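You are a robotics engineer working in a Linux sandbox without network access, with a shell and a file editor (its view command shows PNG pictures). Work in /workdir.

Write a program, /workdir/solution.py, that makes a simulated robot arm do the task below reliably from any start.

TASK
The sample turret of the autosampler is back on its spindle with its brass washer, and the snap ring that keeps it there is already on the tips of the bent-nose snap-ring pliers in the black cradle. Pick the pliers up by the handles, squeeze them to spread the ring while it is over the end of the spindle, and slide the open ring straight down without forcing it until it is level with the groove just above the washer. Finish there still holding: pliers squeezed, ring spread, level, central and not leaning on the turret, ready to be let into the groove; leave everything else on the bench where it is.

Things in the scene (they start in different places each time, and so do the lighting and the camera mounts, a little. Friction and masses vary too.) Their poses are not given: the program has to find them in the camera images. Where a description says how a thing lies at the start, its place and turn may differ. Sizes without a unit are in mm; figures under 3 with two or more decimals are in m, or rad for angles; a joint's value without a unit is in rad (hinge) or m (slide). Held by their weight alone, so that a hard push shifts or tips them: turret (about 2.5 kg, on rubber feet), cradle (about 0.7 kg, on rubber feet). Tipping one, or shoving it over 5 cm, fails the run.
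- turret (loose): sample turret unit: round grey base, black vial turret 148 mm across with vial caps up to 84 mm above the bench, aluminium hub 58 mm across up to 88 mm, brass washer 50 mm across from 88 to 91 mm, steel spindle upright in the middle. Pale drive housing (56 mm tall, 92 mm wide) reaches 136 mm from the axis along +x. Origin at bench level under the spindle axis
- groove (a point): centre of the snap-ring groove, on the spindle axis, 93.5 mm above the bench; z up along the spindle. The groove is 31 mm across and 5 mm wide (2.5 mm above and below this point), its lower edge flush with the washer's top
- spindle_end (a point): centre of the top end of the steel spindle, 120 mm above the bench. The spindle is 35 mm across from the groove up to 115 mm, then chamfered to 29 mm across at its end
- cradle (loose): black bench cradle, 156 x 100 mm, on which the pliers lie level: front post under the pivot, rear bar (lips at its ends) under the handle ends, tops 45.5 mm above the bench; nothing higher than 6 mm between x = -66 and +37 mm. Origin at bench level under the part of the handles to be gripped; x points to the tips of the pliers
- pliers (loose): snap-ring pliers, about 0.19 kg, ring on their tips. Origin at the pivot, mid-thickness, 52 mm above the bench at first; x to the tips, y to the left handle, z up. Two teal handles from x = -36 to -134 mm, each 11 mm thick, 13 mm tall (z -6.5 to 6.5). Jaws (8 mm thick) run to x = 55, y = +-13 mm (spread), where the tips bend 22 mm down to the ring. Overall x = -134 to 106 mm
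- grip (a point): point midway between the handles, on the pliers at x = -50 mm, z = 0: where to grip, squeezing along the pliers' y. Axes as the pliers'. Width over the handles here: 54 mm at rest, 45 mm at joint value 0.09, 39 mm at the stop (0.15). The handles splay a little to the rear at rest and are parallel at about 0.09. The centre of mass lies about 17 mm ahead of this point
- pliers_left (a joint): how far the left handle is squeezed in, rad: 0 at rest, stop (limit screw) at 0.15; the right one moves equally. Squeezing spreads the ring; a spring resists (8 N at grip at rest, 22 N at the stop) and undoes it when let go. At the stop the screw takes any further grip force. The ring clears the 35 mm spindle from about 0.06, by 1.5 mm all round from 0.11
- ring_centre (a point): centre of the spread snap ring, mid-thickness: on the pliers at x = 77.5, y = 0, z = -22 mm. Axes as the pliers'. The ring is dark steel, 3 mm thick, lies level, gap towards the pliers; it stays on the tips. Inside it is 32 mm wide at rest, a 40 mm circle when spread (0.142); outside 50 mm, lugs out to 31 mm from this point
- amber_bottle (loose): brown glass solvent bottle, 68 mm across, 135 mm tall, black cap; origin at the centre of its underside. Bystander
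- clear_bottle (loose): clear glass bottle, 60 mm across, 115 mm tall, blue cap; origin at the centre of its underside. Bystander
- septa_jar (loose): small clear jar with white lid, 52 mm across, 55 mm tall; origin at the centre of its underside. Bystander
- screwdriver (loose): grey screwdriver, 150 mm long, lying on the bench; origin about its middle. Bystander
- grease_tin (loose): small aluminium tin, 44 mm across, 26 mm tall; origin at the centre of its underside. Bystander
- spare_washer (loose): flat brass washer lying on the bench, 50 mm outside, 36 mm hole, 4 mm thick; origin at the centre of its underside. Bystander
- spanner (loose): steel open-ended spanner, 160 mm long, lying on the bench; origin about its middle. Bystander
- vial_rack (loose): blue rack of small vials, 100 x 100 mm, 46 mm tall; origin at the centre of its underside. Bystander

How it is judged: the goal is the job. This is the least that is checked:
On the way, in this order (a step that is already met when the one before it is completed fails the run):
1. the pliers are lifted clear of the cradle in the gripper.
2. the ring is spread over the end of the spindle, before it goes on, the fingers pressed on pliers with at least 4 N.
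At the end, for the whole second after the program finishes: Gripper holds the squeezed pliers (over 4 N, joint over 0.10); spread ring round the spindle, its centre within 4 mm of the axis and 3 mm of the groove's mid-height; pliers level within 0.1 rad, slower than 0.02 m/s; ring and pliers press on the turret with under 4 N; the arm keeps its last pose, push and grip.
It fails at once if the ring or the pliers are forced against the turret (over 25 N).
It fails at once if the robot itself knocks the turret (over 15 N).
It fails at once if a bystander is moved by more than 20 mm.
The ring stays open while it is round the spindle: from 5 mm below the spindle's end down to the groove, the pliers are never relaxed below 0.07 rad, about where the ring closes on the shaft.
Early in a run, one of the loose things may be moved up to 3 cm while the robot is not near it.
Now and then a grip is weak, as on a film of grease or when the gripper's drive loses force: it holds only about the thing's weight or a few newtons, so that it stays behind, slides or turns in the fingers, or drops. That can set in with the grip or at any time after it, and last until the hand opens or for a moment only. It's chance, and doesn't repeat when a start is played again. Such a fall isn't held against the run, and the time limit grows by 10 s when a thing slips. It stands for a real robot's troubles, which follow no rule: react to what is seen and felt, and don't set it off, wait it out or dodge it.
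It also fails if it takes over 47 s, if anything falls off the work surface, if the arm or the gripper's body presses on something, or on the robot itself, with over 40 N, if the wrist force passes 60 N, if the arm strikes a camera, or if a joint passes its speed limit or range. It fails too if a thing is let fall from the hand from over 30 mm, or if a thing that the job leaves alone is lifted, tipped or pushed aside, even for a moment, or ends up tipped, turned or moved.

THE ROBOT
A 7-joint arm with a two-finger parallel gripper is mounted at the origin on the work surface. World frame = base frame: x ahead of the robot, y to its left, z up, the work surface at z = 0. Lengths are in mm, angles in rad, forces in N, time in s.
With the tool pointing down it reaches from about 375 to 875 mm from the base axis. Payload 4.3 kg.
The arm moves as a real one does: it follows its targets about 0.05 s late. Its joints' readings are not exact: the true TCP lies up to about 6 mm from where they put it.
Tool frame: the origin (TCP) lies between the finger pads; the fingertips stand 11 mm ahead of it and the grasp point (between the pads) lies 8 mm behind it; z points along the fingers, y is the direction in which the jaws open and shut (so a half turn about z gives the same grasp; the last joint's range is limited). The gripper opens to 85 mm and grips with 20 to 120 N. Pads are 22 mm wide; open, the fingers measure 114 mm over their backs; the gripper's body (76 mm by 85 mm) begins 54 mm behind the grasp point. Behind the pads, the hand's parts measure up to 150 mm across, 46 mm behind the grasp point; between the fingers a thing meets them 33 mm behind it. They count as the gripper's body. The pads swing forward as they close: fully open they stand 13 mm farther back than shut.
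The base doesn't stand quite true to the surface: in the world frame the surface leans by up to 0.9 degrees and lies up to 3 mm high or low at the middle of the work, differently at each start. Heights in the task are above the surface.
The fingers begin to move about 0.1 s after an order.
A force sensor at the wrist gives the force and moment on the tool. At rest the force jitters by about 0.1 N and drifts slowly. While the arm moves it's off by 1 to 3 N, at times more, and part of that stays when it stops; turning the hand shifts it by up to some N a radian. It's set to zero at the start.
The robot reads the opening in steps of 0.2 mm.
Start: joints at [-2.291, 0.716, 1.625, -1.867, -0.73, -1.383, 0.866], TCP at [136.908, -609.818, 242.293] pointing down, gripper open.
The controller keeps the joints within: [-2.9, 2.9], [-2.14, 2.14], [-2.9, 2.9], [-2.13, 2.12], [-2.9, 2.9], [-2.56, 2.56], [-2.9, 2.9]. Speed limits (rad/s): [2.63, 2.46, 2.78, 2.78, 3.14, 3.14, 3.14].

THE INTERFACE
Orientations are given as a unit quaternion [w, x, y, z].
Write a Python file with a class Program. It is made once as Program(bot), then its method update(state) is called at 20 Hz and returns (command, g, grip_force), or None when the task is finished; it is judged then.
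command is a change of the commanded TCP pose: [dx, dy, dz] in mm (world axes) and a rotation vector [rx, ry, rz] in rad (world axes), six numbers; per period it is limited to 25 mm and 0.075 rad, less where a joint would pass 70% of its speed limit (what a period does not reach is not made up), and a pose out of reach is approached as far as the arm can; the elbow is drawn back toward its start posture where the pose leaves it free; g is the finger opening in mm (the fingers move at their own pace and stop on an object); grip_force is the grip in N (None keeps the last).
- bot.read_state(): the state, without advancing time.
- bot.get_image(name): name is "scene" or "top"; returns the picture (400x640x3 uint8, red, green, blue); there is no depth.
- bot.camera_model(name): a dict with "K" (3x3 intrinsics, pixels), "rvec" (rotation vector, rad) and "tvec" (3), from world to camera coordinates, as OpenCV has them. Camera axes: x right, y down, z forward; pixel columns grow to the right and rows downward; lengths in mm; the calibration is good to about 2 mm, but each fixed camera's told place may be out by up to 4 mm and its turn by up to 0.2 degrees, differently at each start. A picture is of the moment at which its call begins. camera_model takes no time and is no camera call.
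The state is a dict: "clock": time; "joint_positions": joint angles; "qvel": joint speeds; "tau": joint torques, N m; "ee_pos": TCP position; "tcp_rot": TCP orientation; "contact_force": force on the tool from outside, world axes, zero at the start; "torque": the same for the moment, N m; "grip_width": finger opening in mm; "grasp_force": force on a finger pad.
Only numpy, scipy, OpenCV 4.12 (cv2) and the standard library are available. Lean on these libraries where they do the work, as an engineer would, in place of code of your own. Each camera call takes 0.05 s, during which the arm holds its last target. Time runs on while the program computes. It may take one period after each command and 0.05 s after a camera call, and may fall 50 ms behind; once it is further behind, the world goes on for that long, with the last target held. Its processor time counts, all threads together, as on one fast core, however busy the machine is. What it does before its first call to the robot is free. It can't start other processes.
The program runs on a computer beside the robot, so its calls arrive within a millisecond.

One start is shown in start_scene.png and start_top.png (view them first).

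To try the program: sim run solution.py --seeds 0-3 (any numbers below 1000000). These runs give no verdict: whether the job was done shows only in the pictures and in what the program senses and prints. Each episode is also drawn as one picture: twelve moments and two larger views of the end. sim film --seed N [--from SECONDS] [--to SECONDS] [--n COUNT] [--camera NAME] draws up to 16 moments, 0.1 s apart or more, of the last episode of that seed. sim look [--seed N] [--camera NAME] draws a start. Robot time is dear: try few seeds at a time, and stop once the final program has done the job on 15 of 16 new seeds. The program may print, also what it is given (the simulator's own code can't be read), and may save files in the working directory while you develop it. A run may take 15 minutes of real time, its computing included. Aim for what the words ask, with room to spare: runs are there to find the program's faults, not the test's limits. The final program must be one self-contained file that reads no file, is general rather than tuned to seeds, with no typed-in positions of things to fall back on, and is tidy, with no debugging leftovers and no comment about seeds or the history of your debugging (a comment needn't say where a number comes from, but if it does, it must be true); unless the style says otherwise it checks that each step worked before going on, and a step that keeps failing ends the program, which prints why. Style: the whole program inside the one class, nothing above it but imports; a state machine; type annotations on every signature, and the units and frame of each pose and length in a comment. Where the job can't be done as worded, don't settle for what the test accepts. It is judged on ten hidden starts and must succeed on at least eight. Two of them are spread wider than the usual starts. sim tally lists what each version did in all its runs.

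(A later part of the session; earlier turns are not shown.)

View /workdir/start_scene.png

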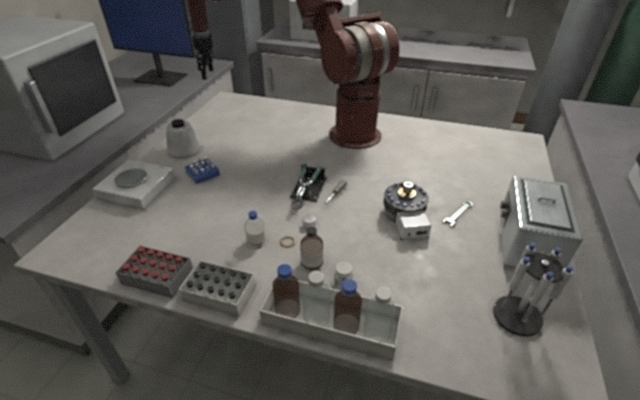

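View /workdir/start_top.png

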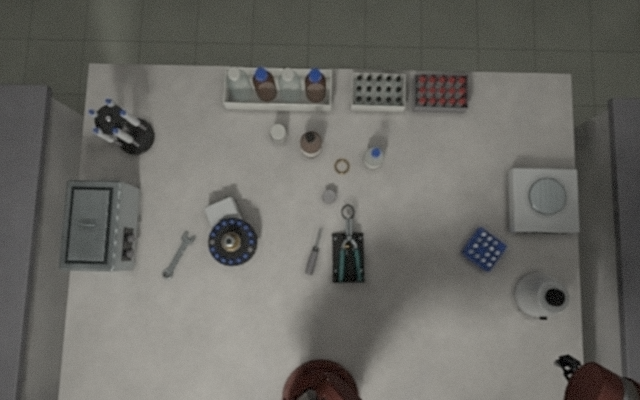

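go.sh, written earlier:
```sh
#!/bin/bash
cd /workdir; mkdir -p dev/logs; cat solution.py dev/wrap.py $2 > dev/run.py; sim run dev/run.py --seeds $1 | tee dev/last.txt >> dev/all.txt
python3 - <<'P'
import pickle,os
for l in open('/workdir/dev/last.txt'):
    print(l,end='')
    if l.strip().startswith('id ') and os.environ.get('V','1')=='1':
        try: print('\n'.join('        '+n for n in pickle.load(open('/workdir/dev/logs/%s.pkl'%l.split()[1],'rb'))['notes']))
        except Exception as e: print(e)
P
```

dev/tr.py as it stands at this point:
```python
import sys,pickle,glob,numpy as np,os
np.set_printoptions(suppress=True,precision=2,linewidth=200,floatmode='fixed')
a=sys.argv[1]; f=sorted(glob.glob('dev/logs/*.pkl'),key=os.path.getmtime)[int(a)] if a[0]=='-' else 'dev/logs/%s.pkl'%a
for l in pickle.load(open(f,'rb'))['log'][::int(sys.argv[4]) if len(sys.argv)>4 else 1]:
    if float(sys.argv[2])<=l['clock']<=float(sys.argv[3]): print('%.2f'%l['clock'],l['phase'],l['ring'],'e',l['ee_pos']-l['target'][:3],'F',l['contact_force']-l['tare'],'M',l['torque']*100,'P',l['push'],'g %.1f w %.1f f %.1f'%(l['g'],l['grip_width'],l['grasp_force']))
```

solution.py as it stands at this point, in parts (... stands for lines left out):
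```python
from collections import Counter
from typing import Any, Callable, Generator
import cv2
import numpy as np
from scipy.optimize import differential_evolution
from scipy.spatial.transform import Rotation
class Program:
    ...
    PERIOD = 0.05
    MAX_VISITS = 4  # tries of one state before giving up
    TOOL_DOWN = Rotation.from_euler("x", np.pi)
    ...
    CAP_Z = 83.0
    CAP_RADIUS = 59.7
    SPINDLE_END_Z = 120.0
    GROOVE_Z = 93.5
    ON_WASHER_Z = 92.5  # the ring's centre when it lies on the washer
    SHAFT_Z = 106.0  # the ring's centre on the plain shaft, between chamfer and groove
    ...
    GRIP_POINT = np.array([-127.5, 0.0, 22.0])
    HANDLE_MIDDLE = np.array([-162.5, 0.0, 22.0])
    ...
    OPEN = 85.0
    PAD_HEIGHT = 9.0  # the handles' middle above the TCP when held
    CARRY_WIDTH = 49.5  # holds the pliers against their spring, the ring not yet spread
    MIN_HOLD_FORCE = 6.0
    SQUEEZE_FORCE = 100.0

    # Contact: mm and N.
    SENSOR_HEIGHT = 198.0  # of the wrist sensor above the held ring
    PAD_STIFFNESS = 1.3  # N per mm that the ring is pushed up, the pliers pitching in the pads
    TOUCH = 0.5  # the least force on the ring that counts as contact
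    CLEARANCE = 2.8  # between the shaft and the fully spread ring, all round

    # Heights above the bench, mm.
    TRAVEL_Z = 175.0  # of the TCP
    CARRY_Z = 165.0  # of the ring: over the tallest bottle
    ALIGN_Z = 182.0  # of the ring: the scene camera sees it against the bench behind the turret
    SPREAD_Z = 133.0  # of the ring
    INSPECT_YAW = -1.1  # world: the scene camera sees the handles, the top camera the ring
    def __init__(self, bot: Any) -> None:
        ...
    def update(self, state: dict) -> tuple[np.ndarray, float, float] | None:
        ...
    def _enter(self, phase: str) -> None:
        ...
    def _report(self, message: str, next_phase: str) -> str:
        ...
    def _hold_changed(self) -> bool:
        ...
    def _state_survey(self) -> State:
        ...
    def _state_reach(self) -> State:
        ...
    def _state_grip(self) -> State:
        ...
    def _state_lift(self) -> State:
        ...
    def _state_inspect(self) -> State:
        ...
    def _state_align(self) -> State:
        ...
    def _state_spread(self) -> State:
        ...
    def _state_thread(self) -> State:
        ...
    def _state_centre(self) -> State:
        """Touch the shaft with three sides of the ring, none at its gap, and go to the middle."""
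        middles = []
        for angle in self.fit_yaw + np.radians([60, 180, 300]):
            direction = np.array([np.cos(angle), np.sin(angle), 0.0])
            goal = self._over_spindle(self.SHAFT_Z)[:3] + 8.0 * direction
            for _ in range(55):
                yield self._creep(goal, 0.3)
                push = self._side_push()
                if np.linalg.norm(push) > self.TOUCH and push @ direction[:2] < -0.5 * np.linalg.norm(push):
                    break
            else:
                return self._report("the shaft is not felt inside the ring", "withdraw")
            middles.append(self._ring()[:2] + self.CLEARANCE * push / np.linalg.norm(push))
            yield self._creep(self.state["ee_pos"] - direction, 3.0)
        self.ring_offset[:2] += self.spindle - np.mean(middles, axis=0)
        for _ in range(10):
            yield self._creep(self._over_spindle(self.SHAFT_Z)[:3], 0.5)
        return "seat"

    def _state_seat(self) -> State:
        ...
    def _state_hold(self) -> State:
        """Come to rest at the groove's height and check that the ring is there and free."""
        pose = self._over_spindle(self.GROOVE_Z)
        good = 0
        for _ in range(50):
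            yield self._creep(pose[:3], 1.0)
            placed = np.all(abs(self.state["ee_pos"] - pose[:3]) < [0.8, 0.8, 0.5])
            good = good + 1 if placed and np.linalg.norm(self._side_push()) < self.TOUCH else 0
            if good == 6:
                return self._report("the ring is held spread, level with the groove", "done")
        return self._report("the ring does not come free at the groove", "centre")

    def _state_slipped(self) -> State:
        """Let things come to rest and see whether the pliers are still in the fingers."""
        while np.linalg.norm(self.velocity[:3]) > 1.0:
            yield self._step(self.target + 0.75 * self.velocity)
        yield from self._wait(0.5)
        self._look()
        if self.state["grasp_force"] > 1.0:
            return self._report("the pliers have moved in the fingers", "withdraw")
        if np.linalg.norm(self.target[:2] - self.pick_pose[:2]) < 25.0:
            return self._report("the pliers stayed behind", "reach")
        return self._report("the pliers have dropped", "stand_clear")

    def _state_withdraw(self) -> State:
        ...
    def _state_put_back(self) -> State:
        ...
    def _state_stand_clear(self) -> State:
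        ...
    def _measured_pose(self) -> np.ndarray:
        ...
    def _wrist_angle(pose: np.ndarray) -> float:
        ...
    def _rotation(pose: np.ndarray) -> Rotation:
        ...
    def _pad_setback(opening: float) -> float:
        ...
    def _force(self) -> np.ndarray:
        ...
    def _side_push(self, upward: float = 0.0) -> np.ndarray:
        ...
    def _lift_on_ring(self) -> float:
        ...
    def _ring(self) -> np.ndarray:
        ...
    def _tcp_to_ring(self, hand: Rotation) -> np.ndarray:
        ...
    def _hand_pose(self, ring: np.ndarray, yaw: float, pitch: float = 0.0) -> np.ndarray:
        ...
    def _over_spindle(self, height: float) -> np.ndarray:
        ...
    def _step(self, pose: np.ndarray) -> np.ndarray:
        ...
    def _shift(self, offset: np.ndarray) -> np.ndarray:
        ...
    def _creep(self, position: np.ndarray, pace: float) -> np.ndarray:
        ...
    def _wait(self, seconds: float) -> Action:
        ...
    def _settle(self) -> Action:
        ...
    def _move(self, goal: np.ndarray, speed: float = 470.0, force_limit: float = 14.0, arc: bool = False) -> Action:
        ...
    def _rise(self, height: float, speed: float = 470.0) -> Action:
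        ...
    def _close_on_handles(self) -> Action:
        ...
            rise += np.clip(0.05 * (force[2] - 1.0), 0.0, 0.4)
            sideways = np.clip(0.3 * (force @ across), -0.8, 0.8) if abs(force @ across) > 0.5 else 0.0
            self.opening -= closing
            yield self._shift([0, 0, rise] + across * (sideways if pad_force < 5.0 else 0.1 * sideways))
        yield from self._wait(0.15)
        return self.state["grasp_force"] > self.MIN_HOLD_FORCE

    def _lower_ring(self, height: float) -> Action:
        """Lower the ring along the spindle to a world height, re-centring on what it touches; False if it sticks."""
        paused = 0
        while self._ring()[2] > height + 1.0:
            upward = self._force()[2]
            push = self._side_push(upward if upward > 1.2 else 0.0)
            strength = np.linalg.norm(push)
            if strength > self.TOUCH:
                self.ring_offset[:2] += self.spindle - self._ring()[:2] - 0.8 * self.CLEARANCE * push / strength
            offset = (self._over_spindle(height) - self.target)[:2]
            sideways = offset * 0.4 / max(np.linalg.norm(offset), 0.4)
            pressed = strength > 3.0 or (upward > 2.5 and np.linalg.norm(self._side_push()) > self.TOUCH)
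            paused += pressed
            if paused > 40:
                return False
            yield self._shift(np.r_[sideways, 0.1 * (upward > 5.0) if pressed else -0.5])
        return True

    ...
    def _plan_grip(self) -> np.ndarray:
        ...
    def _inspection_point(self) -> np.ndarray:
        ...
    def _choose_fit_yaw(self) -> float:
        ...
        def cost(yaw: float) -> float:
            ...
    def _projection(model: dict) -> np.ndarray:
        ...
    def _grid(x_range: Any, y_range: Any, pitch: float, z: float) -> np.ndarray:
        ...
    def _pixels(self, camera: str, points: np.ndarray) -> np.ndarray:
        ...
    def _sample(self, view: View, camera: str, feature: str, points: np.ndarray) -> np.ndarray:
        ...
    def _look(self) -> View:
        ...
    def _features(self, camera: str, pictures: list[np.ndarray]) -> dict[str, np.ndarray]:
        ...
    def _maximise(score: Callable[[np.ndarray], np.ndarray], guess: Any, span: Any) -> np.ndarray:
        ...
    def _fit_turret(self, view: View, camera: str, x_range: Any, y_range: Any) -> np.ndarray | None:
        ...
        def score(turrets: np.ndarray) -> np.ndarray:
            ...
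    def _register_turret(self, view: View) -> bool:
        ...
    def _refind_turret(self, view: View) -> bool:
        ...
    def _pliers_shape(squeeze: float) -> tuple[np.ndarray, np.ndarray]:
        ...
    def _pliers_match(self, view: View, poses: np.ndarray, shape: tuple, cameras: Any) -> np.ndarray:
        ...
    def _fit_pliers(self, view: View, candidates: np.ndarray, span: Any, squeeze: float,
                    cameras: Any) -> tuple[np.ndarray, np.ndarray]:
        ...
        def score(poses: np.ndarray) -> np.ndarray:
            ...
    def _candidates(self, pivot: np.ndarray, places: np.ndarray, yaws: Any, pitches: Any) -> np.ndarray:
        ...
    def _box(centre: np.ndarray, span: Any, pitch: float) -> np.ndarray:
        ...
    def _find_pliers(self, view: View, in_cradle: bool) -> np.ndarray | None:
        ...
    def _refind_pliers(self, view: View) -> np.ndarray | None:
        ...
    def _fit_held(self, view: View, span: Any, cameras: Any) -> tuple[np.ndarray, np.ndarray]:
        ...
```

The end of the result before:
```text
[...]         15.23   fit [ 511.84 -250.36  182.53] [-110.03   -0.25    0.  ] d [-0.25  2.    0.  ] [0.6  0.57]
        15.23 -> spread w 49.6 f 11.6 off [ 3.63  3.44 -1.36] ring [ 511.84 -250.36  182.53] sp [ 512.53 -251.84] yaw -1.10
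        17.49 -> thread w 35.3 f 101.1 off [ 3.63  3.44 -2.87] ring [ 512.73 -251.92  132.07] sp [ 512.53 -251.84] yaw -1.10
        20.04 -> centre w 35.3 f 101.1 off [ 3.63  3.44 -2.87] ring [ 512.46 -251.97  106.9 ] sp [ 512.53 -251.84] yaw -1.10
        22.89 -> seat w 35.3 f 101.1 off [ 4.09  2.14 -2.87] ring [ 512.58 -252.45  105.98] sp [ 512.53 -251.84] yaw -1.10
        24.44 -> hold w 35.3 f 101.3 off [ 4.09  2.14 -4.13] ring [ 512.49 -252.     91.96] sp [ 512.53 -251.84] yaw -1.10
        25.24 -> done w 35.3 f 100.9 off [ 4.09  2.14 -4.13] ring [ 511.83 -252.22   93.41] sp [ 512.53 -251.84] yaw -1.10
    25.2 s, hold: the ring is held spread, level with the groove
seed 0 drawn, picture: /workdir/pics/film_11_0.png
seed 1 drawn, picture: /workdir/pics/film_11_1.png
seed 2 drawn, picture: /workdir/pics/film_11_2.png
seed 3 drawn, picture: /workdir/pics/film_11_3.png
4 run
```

```bash
cd /workdir; cat > dev/pl.py <<'E'
import sys,pickle,glob,numpy as np,os,cv2
T=[]
for f in sorted(glob.glob('dev/logs/*.pkl'),key=os.path.getmtime)[-int(sys.argv[1]):]:
    L=[l for l in pickle.load(open(f,'rb'))['log'] if l['phase'] in('thread','centre','seat','hold','done')]
    if not L: continue
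    I=np.full((450,450,3),255,np.uint8); P=np.array([l['ring']-l['off'] for l in L]); 
    tg=L[-1]['ring']-L[-1]['off']-(L[-1]['ee_pos']-L[-1]['target'][:3]); px=lambda p:(int(225-(p[1]-tg[1])*40),int(225-(p[0]-tg[0])*40))
    cv2.circle(I,(225,225),112,(200,200,200),1)
    col=dict(thread=(255,0,0),centre=(0,150,0),seat=(0,0,0),hold=(200,0,200),done=(200,0,200))
    for a,b,l in zip(P[:-1],P[1:],L[1:]):
        cv2.line(I,px(a),px(b),col[l['phase']],1)
        if np.linalg.norm(l['push'])>.25 and l['phase'] in('thread','centre'): cv2.line(I,px(b),px(b[:2]+l['push']*.5),(0,0,255),1)
    cv2.putText(I,os.path.basename(f)+' max %.1f'%max(np.linalg.norm(l['push']) for l in L),(5,20),0,.5,0); T.append(I)
while len(T)%4: T.append(T[0]*0)
cv2.imwrite('dev/a.png',np.vstack([np.hstack(T[i:i+4]) for i in range(0,len(T),4)]))
E
python3 dev/pl.py 4; python3 dev/tr.py 222113_9162 20.6 24
```

View /workdir/dev/a.png

View /workdir/pics/film_11_2.png

```text
20.63 centre [623.02 100.40 106.25] e [ 0.33 -1.68  0.25] F [ 0.06 -0.29 -0.24] M [6.33 2.60 0.42] P [0.08 0.01] g 24.0 w 36.2 f 100.2
20.68 centre [623.03 100.89 106.07] e [ 0.29 -1.22  0.11] F [ 0.25 -0.05 -0.20] M [ 6.80  3.00 -0.01] P [0.05 0.03] g 24.0 w 36.2 f 100.2
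20.73 seat [622.84 101.24 105.90] e [ 0.04 -0.91  0.45] F [-0.56  0.41 -0.34] M [7.71 3.80 0.79] P [0.01 0.08] g 24.0 w 36.2 f 100.2
20.78 seat [622.68 101.55 105.81] e [-0.19 -0.63  0.86] F [-0.77 -0.26  0.33] M [5.76 4.50 0.74] P [-0.02 -0.02] g 24.0 w 36.2 f 100.2
20.83 seat [622.50 101.99 105.60] e [-0.44 -0.22  1.18] F [-0.49  0.07  0.75] M [7.05 3.95 0.20] P [0.01 0.04] g 24.0 w 36.2 f 100.2
20.88 seat [622.08 102.21 105.19] e [-0.75  0.04  1.30] F [-0.26 -0.05  0.22] M [7.53 4.58 0.30] P [-0.03  0.07] g 24.0 w 36.2 f 100.2
20.93 seat [621.85 102.21 104.67] e [-0.95  0.06  1.28] F [-0.74 -0.11 -0.36] M [7.79 6.10 0.42] P [-0.10  0.08] g 24.0 w 36.2 f 100.2
20.98 seat [622.01 101.95 104.22] e [-0.80 -0.19  1.23] F [-0.50 -0.42  0.13] M [7.49 4.80 0.56] P [-0.04  0.07] g 24.0 w 36.2 f 100.1
21.03 seat [622.33 101.57 103.83] e [-0.50 -0.57  1.19] F [-0.58  0.20  0.05] M [6.91 3.75 0.67] P [0.02 0.04] g 24.0 w 36.2 f 100.1
21.08 seat [622.57 101.22 103.44] e [-0.27 -0.91  1.19] F [-0.11 -0.39  0.13] M [6.09 3.88 0.35] P [ 0.01 -0.00] g 24.0 w 36.2 f 100.1
21.13 seat [622.65 100.94 103.01] e [-0.18 -1.17  1.20] F [-0.26  0.46  0.19] M [6.62 3.80 0.35] P [0.01 0.02] g 24.0 w 36.2 f 100.1
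21.18 seat [622.75 100.91 102.59] e [-0.05 -1.19  1.26] F [-0.47  0.01  0.33] M [5.39 5.21 0.05] P [-0.06 -0.04] g 24.0 w 36.2 f 100.1
21.23 seat [623.07 101.36 102.10] e [ 0.28 -0.74  1.37] F [ 0.38 -0.06  0.26] M [6.68 4.45 0.22] P [-0.02  0.03] g 24.0 w 36.2 f 100.1
21.28 seat [623.47 101.85 101.64] e [ 0.66 -0.27  1.50] F [-0.36  0.91  0.36] M [8.06 4.04 0.92] P [0.00 0.10] g 24.0 w 36.2 f 100.2
21.33 seat [623.81 102.16 101.25] e [0.99 0.02 1.64] F [0.00 0.38 0.26] M [8.56 4.94 0.18] P [-0.04  0.12] g 24.0 w 36.2 f 100.2
21.38 seat [624.06 102.28 100.87] e [1.25 0.15 1.77] F [-0.63  0.40  0.13] M [6.97 4.15 0.76] P [-0.00  0.04] g 24.0 w 36.2 f 100.2
21.43 seat [624.23 102.35 100.45] e [1.42 0.22 1.85] F [-0.44  0.31  0.31] M [7.50 4.25 0.43] P [-0.01  0.07] g 24.0 w 36.2 f 100.2
21.48 seat [624.42 102.47 100.02] e [1.63 0.35 1.94] F [-0.57  0.20  0.17] M [7.04 5.46 0.45] P [-0.07  0.04] g 24.0 w 36.2 f 100.2
21.53 seat [624.51 102.54  99.51] e [1.73 0.42 1.95] F [-0.73  0.67  0.36] M [7.87 3.18 0.55] P [0.05 0.09] g 24.0 w 36.2 f 100.2
21.58 seat [624.36 102.50  98.88] e [1.56 0.37 1.82] F [-0.57  0.53 -0.18] M [6.99 3.85 0.50] P [0.01 0.04] g 24.0 w 36.2 f 100.2
21.63 seat [624.01 102.39  98.19] e [1.17 0.24 1.62] F [-0.15  0.23 -0.12] M [6.52 4.48 0.12] P [-0.02  0.02] g 24.0 w 36.2 f 100.2
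21.68 seat [623.59 102.26  97.47] e [0.71 0.09 1.19] F [-0.24  0.68 -0.22] M [6.92 4.12 0.17] P [-0.00  0.04] g 24.0 w 36.2 f 100.2
21.73 seat [623.25 102.13  96.78] e [ 0.33 -0.06  0.79] F [-0.25  0.38  0.03] M [7.41 4.65 0.62] P [-0.03  0.06] g 24.0 w 36.2 f 100.2
21.78 seat [623.04 102.05  96.26] e [ 0.09 -0.16  0.57] F [0.02 0.70 0.11] M [7.21 4.04 0.26] P [0.00 0.05] g 24.0 w 36.2 f 100.2
21.83 seat [622.92 102.02  95.89] e [-0.03 -0.18  0.50] F [0.10 0.52 0.26] M [7.78 4.71 0.49] P [-0.03  0.08] g 24.0 w 36.2 f 100.2
21.88 seat [622.92 102.06  95.63] e [-0.03 -0.14  0.55] F [-0.28  0.16  0.60] M [6.29 3.86 0.06] P [0.01 0.01] g 24.0 w 36.2 f 100.2
21.93 seat [623.02 102.13  95.44] e [ 0.07 -0.07  0.66] F [-0.15  0.25  0.86] M [7.23 3.90 0.21] P [0.01 0.05] g 24.0 w 36.2 f 100.2
21.98 seat [623.11 102.17  95.22] e [ 0.16 -0.03  0.74] F [-0.52  0.23  0.36] M [7.90 4.41 0.07] P [-0.02  0.09] g 24.0 w 36.2 f 100.2
22.03 seat [623.16 102.18  94.98] e [ 0.20 -0.03  0.79] F [-0.38  0.36  0.56] M [7.41 4.38 0.90] P [-0.01  0.06] g 24.0 w 36.2 f 100.2
22.08 seat [623.15 102.15  94.70] e [ 0.19 -0.06  0.80] F [-0.20  0.03  0.56] M [6.85 4.39 0.74] P [-0.02  0.03] g 24.0 w 36.2 f 100.2
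22.13 seat [623.09 102.10  94.34] e [ 0.12 -0.11  0.74] F [-0.33  0.08  0.25] M [6.57 4.38 0.48] P [-0.02  0.02] g 24.0 w 36.2 f 100.2
22.18 seat [623.01 102.06  94.01] e [ 0.05 -0.15  0.71] F [-0.31  0.26 -0.16] M [6.72 4.23 0.41] P [-0.01  0.03] g 24.0 w 36.2 f 100.2
22.23 seat [622.96 102.05  93.65] e [ 0.00 -0.16  0.66] F [-0.72  0.17  0.66] M [4.92 3.13 0.72] P [ 0.05 -0.06] g 24.0 w 36.2 f 100.2
22.28 seat [622.95 102.04  93.32] e [-0.02 -0.17  0.63] F [-0.39  0.32  0.65] M [3.39 3.20 0.33] P [ 0.04 -0.14] g 24.0 w 36.2 f 100.3
22.33 seat [622.95 102.07  93.01] e [-0.02 -0.15  0.62] F [-0.11  0.61  1.10] M [ 0.49  2.68 -0.23] P [ 0.07 -0.29] g 24.0 w 36.2 f 100.3
22.38 hold [622.97 102.09  92.01] e [ 0.00 -0.13 -0.67] F [-0.42  0.55  1.21] M [-1.51  1.16 -0.41] P [ 0.15 -0.39] g 24.0 w 36.2 f 100.3
22.43 hold [622.95 102.09  91.78] e [-0.04 -0.13 -1.81] F [-0.24  0.74  1.34] M [-1.84 -0.35  1.58] P [ 0.22 -0.40] g 24.0 w 36.2 f 100.3
22.48 hold [622.96 102.08  91.79] e [-0.02 -0.14 -1.80] F [-0.36  0.27  1.51] M [-2.04 -0.48  0.99] P [ 0.23 -0.41] g 24.0 w 36.2 f 100.3
22.53 hold [622.96 102.09  91.78] e [-0.01 -0.12 -1.81] F [-0.24  0.50  1.49] M [-2.88 -0.62  0.51] P [ 0.24 -0.46] g 24.0 w 36.2 f 100.3
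22.58 hold [622.96 102.10  91.78] e [-0.02 -0.12 -1.81] F [-0.25  0.52  1.47] M [-2.94 -0.16  0.91] P [ 0.21 -0.46] g 24.0 w 36.2 f 100.3
22.63 hold [623.04 102.13  91.81] e [-0.01 -0.12 -1.79] F [-0.61  0.15  1.33] M [-6.46  3.25 -1.74] P [ 0.04 -0.64] g 24.0 w 36.2 f 100.3
22.68 hold [623.05 102.15  91.79] e [-0.04 -0.13 -1.80] F [-0.18  0.08  1.38] M [-8.38  0.25 -0.50] P [ 0.19 -0.73] g 24.0 w 36.2 f 100.3
22.73 hold [622.90 102.20  91.78] e [-0.18 -0.07 -1.77] F [-0.34  0.40  1.62] M [-6.56 -4.31  2.28] P [ 0.42 -0.64] g 24.0 w 36.2 f 100.3
22.78 hold [622.66 102.20  91.84] e [-0.36 -0.05 -1.66] F [-0.11  0.07  0.83] M [-5.28 -3.52  1.92] P [ 0.38 -0.58] g 24.0 w 36.2 f 100.3
22.83 hold [622.55 102.21  92.06] e [-0.44 -0.03 -1.44] F [0.17 0.56 1.11] M [-3.38 -1.84  1.16] P [ 0.30 -0.48] g 24.0 w 36.2 f 100.2
22.88 hold [622.57 102.30  92.33] e [-0.42  0.07 -1.17] F [-0.11  0.49  0.74] M [-1.43  0.98 -0.09] P [ 0.16 -0.38] g 24.0 w 36.2 f 100.1
22.93 hold [622.69 102.56  92.66] e [-0.36  0.30 -0.85] F [-0.63  0.82  0.63] M [ 2.16  2.99 -0.28] P [ 0.06 -0.20] g 24.0 w 36.2 f 100.1
22.98 hold [622.79 102.92  92.92] e [-0.31  0.63 -0.57] F [-0.79  0.13  0.16] M [4.81 3.39 0.62] P [ 0.04 -0.07] g 24.0 w 36.2 f 100.1
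23.03 hold [622.77 103.07  93.14] e [-0.38  0.76 -0.37] F [-0.57  0.13  0.38] M [6.78 4.33 0.61] P [-0.01  0.03] g 24.0 w 36.2 f 100.0
23.08 hold [622.64 103.01  93.29] e [-0.53  0.69 -0.27] F [-0.60 -0.02  0.28] M [5.47 4.14 0.07] P [-0.00 -0.03] g 24.0 w 36.2 f 100.0
23.13 hold [622.53 102.95  93.34] e [-0.65  0.63 -0.24] F [-0.21 -0.08  0.44] M [ 5.92  4.64 -0.50] P [-0.03 -0.01] g 24.0 w 36.2 f 100.0
23.18 hold [622.51 102.95  93.37] e [-0.67  0.63 -0.22] F [-0.56 -0.08  0.20] M [ 5.97  4.33 -0.09] P [-0.01 -0.01] g 24.0 w 36.2 f 100.0
23.23 hold [622.48 102.94  93.35] e [-0.70  0.62 -0.23] F [-0.36 -0.09  0.31] M [6.51 4.59 0.30] P [-0.03  0.02] g 24.0 w 36.2 f 100.0
23.28 done [622.45 102.89  93.35] e [-0.72  0.57 -0.23] F [-0.43 -0.17  0.23] M [ 6.18  4.24 -0.04] P [-0.01  0.00] g 24.0 w 36.2 f 100.0
```

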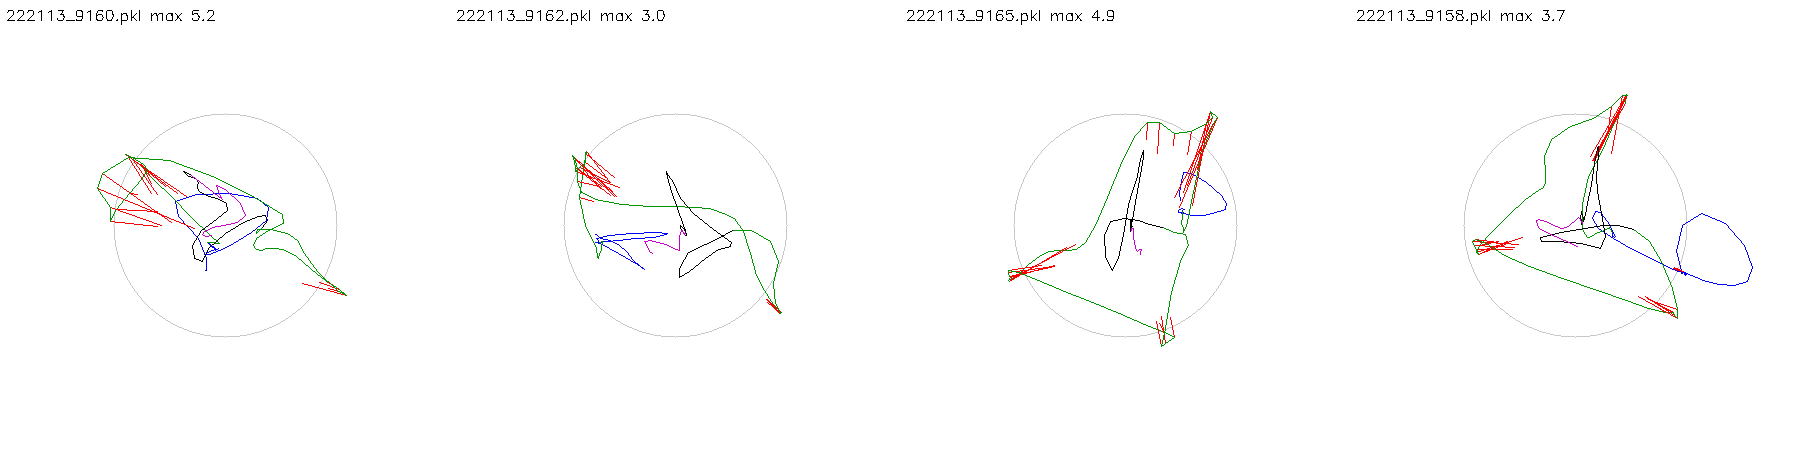

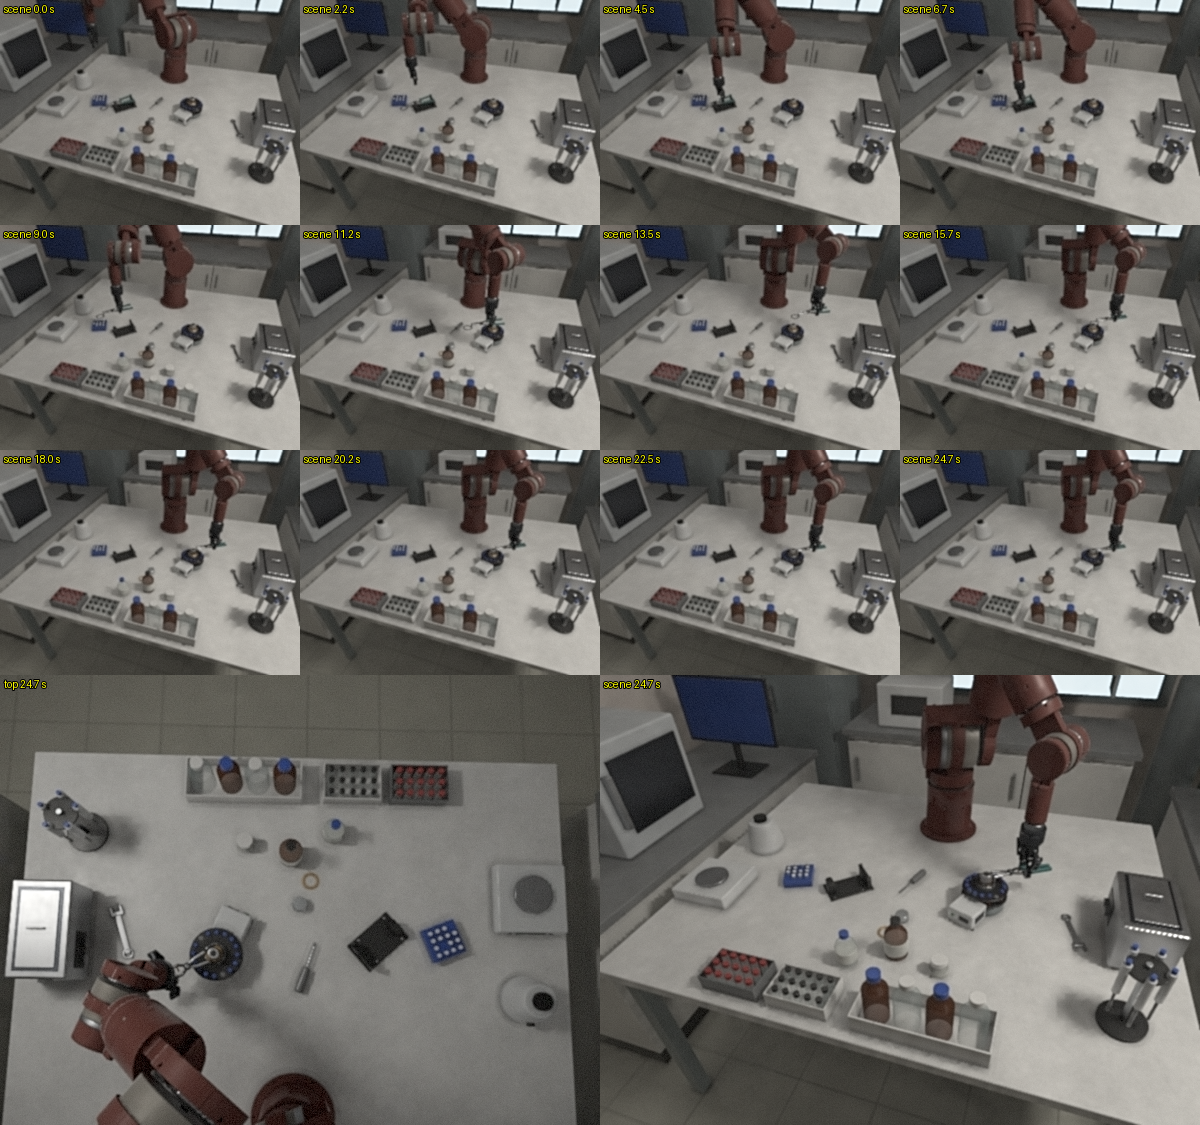

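```bash
cd /workdir; cat > dev/ed.py <<'E'
s=open('/workdir/solution.py').read()
def cut(a,b,new):
    global s
    i=s.index(a); j=s.index(b,i); s=s[:i]+new+s[j:]
def rep(a,b):
    global s
    assert a in s,a
    s=s.replace(a,b)
def save(): open('/workdir/solution.py','w').write(s)
E
python3 - <<'E'
import sys; sys.path.insert(0,'dev')
from ed import *
cut('''            goal = self._over_spindle(self.SHAFT_Z)[:3] + 8.0''','''        self.ring_offset[:2] += self.spindle - np.mean(middles''','''            middle = yield from self._feel_shaft(direction)
            if middle is None:
                return self._report("the shaft is not felt inside the ring", "withdraw")
            middles.append(middle)
''')
rep('''    def _lower_ring''','''    def _feel_shaft(self, direction: np.ndarray) -> Action:
        """Creep along a world direction until the shaft pushes back; the world xy that centres the ring, or None."""
        goal = self._over_spindle(self.SHAFT_Z)[:3] + 9.0 * direction
        for _ in range(60):
            yield self._creep(goal, 0.3)
            push = self._side_push()
            strength = np.linalg.norm(push)
            if strength > self.TOUCH and push @ direction[:2] < -0.5 * strength:
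                middle = self._ring()[:2] + self.CLEARANCE * push / strength
                break
        else:
            return None
        back = self.state["ee_pos"] + np.r_[1.5 * push / strength, 0.0]
        for _ in range(20):
            yield self._creep(back, 2.0)
            if np.linalg.norm(self._side_push()) < 0.6 * self.TOUCH:
                break
        return middle

    def _lower_ring''')
rep("PAD_STIFFNESS = 1.3","PAD_STIFFNESS = 0.8"); rep("CLEARANCE = 2.8","CLEARANCE = 3.0")
cut('''            placed = np.all(''','''    def _state_slipped''','''            placed = np.all(abs(self.state["ee_pos"] - pose[:3]) < [0.8, 0.8, 0.4])
            push = self._side_push()
            good = good + 1 if placed and np.linalg.norm(push) < 0.6 * self.TOUCH else 0
            if good == 6:
                return self._report("the ring is held spread, level with the groove", "done")
        if np.linalg.norm(push) > 0.6 * self.TOUCH:
            self.ring_offset -= np.r_[push / np.linalg.norm(push), 0.3]
        return self._report("the ring is not yet at rest and free", "hold")

''')
save()
E
V=0 dev/go.sh 4-9 | grep -v drawn
cat > dev/sum.py <<'E'
import sys,pickle,glob,numpy as np,os,re
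np.set_printoptions(suppress=True,precision=2,linewidth=250)
ids={}
for l in open('dev/all.txt'):
    m=re.match(r'seed (\d+): ',l)
    if m: sd=int(m[1])
    if l.strip().startswith('id '): ids[l.split()[1]]=sd
for i in list(ids)[-int(sys.argv[1]):]:
    d=pickle.load(open('dev/logs/%s.pkl'%i,'rb')); L=d['log']; print('seed',ids[i],i,'end',L[-1]['phase'],round(L[-1]['clock'],1),'qmax',np.abs([l['joint_positions'] for l in L]).max(0))
    print('   grip Fmax %.1f'%max(np.linalg.norm(l['contact_force']-l['tare']) for l in L if l['phase']=='grip'),'ring Fmax %.1f'%max([np.linalg.norm(l['push']) for l in L if l['phase'] in('thread','centre','seat','hold')]+[0]))
    for n in d['notes']:
        if 'fit' in n and not n.startswith('0.25   fit') or re.search('-> (reach|thread|seat|hold|slipped|inspect)',n): print('    ',n)
E
python3 dev/sum.py 6; python3 dev/pl.py 6
```

View /workdir/dev/a.png

```text
seed 4: ran (2.78 s, 0.47 s of it while the program computed)
  peaks (forces smoothed over 0.04 s; joint_speed as a share of its limit): {'wrist_N': 0.02, 'joint_speed': 0.0}
  printed:
    id 222244_14738
    0.2 s, survey: pliers not found
    0.7 s, survey: pliers not found
    1.0 s, survey: pliers not found
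    1.4 s, survey: pliers not found
    1.4 s, survey: giving up: 'survey' keeps being needed
seed 5: ran (28.75 s, 0.45 s of it while the program computed)
  peaks (forces smoothed over 0.04 s; joint_speed as a share of its limit): {'wrist_N': 10.18, 'joint_speed': 0.88}
  printed:
    id 222244_14745
    27.4 s, hold: the ring is held spread, level with the groove
seed 6: ran (2.58 s, 0.28 s of it while the program computed)
  peaks (forces smoothed over 0.04 s; joint_speed as a share of its limit): {'wrist_N': 0.03, 'joint_speed': 0.0}
  printed:
    id 222245_14744
    0.2 s, survey: turret not found
    0.6 s, survey: turret not found
    0.9 s, survey: turret not found
    1.2 s, survey: turret not found
    1.2 s, survey: giving up: 'survey' keeps being needed
seed 7: ran (25.7 s, 0.35 s of it while the program computed)
  peaks (forces smoothed over 0.04 s; joint_speed as a share of its limit): {'wrist_N': 5.4, 'joint_speed': 0.4}
  printed:
    id 222244_14743
    24.4 s, hold: the ring is held spread, level with the groove
seed 8: ran (2.8 s, 0.5 s of it while the program computed)
  peaks (forces smoothed over 0.04 s; joint_speed as a share of its limit): {'wrist_N': 0.03, 'joint_speed': 0.0}
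  printed:
    id 222264_16944
    0.2 s, survey: pliers not found
    0.7 s, survey: pliers not found
    1.0 s, survey: pliers not found
    1.4 s, survey: pliers not found
    1.4 s, survey: giving up: 'survey' keeps being needed
seed 9: ran (26.15 s, 0.45 s of it while the program computed)
  peaks (forces smoothed over 0.04 s; joint_speed as a share of its limit): {'wrist_N': 3.85, 'joint_speed': 0.43}
  printed:
    id 222265_17014
    24.9 s, hold: the ring is held spread, level with the groove
6 run
seed 4 222244_14738 end failed 1.2 qmax [2.29 0.72 1.62 1.87 0.73 1.38 0.87]
Traceback (most recent call last):
  File "/workdir/dev/sum.py", line 10, in <module>
    print('   grip Fmax %.1f'%max(np.linalg.norm(l['contact_force']-l['tare']) for l in L if l['phase']=='grip'),'ring Fmax %.1f'%max([np.linalg.norm(l['push']) for l in L if l['phase'] in('thread','centre','seat','hold')]+[0]))
                              ~~~^^^^^^^^^^^^^^^^^^^^^^^^^^^^^^^^^^^^^^^^^^^^^^^^^^^^^^^^^^^^^^^^^^^^^^^^^^^^^^^
ValueError: max() iterable argument is empty
```

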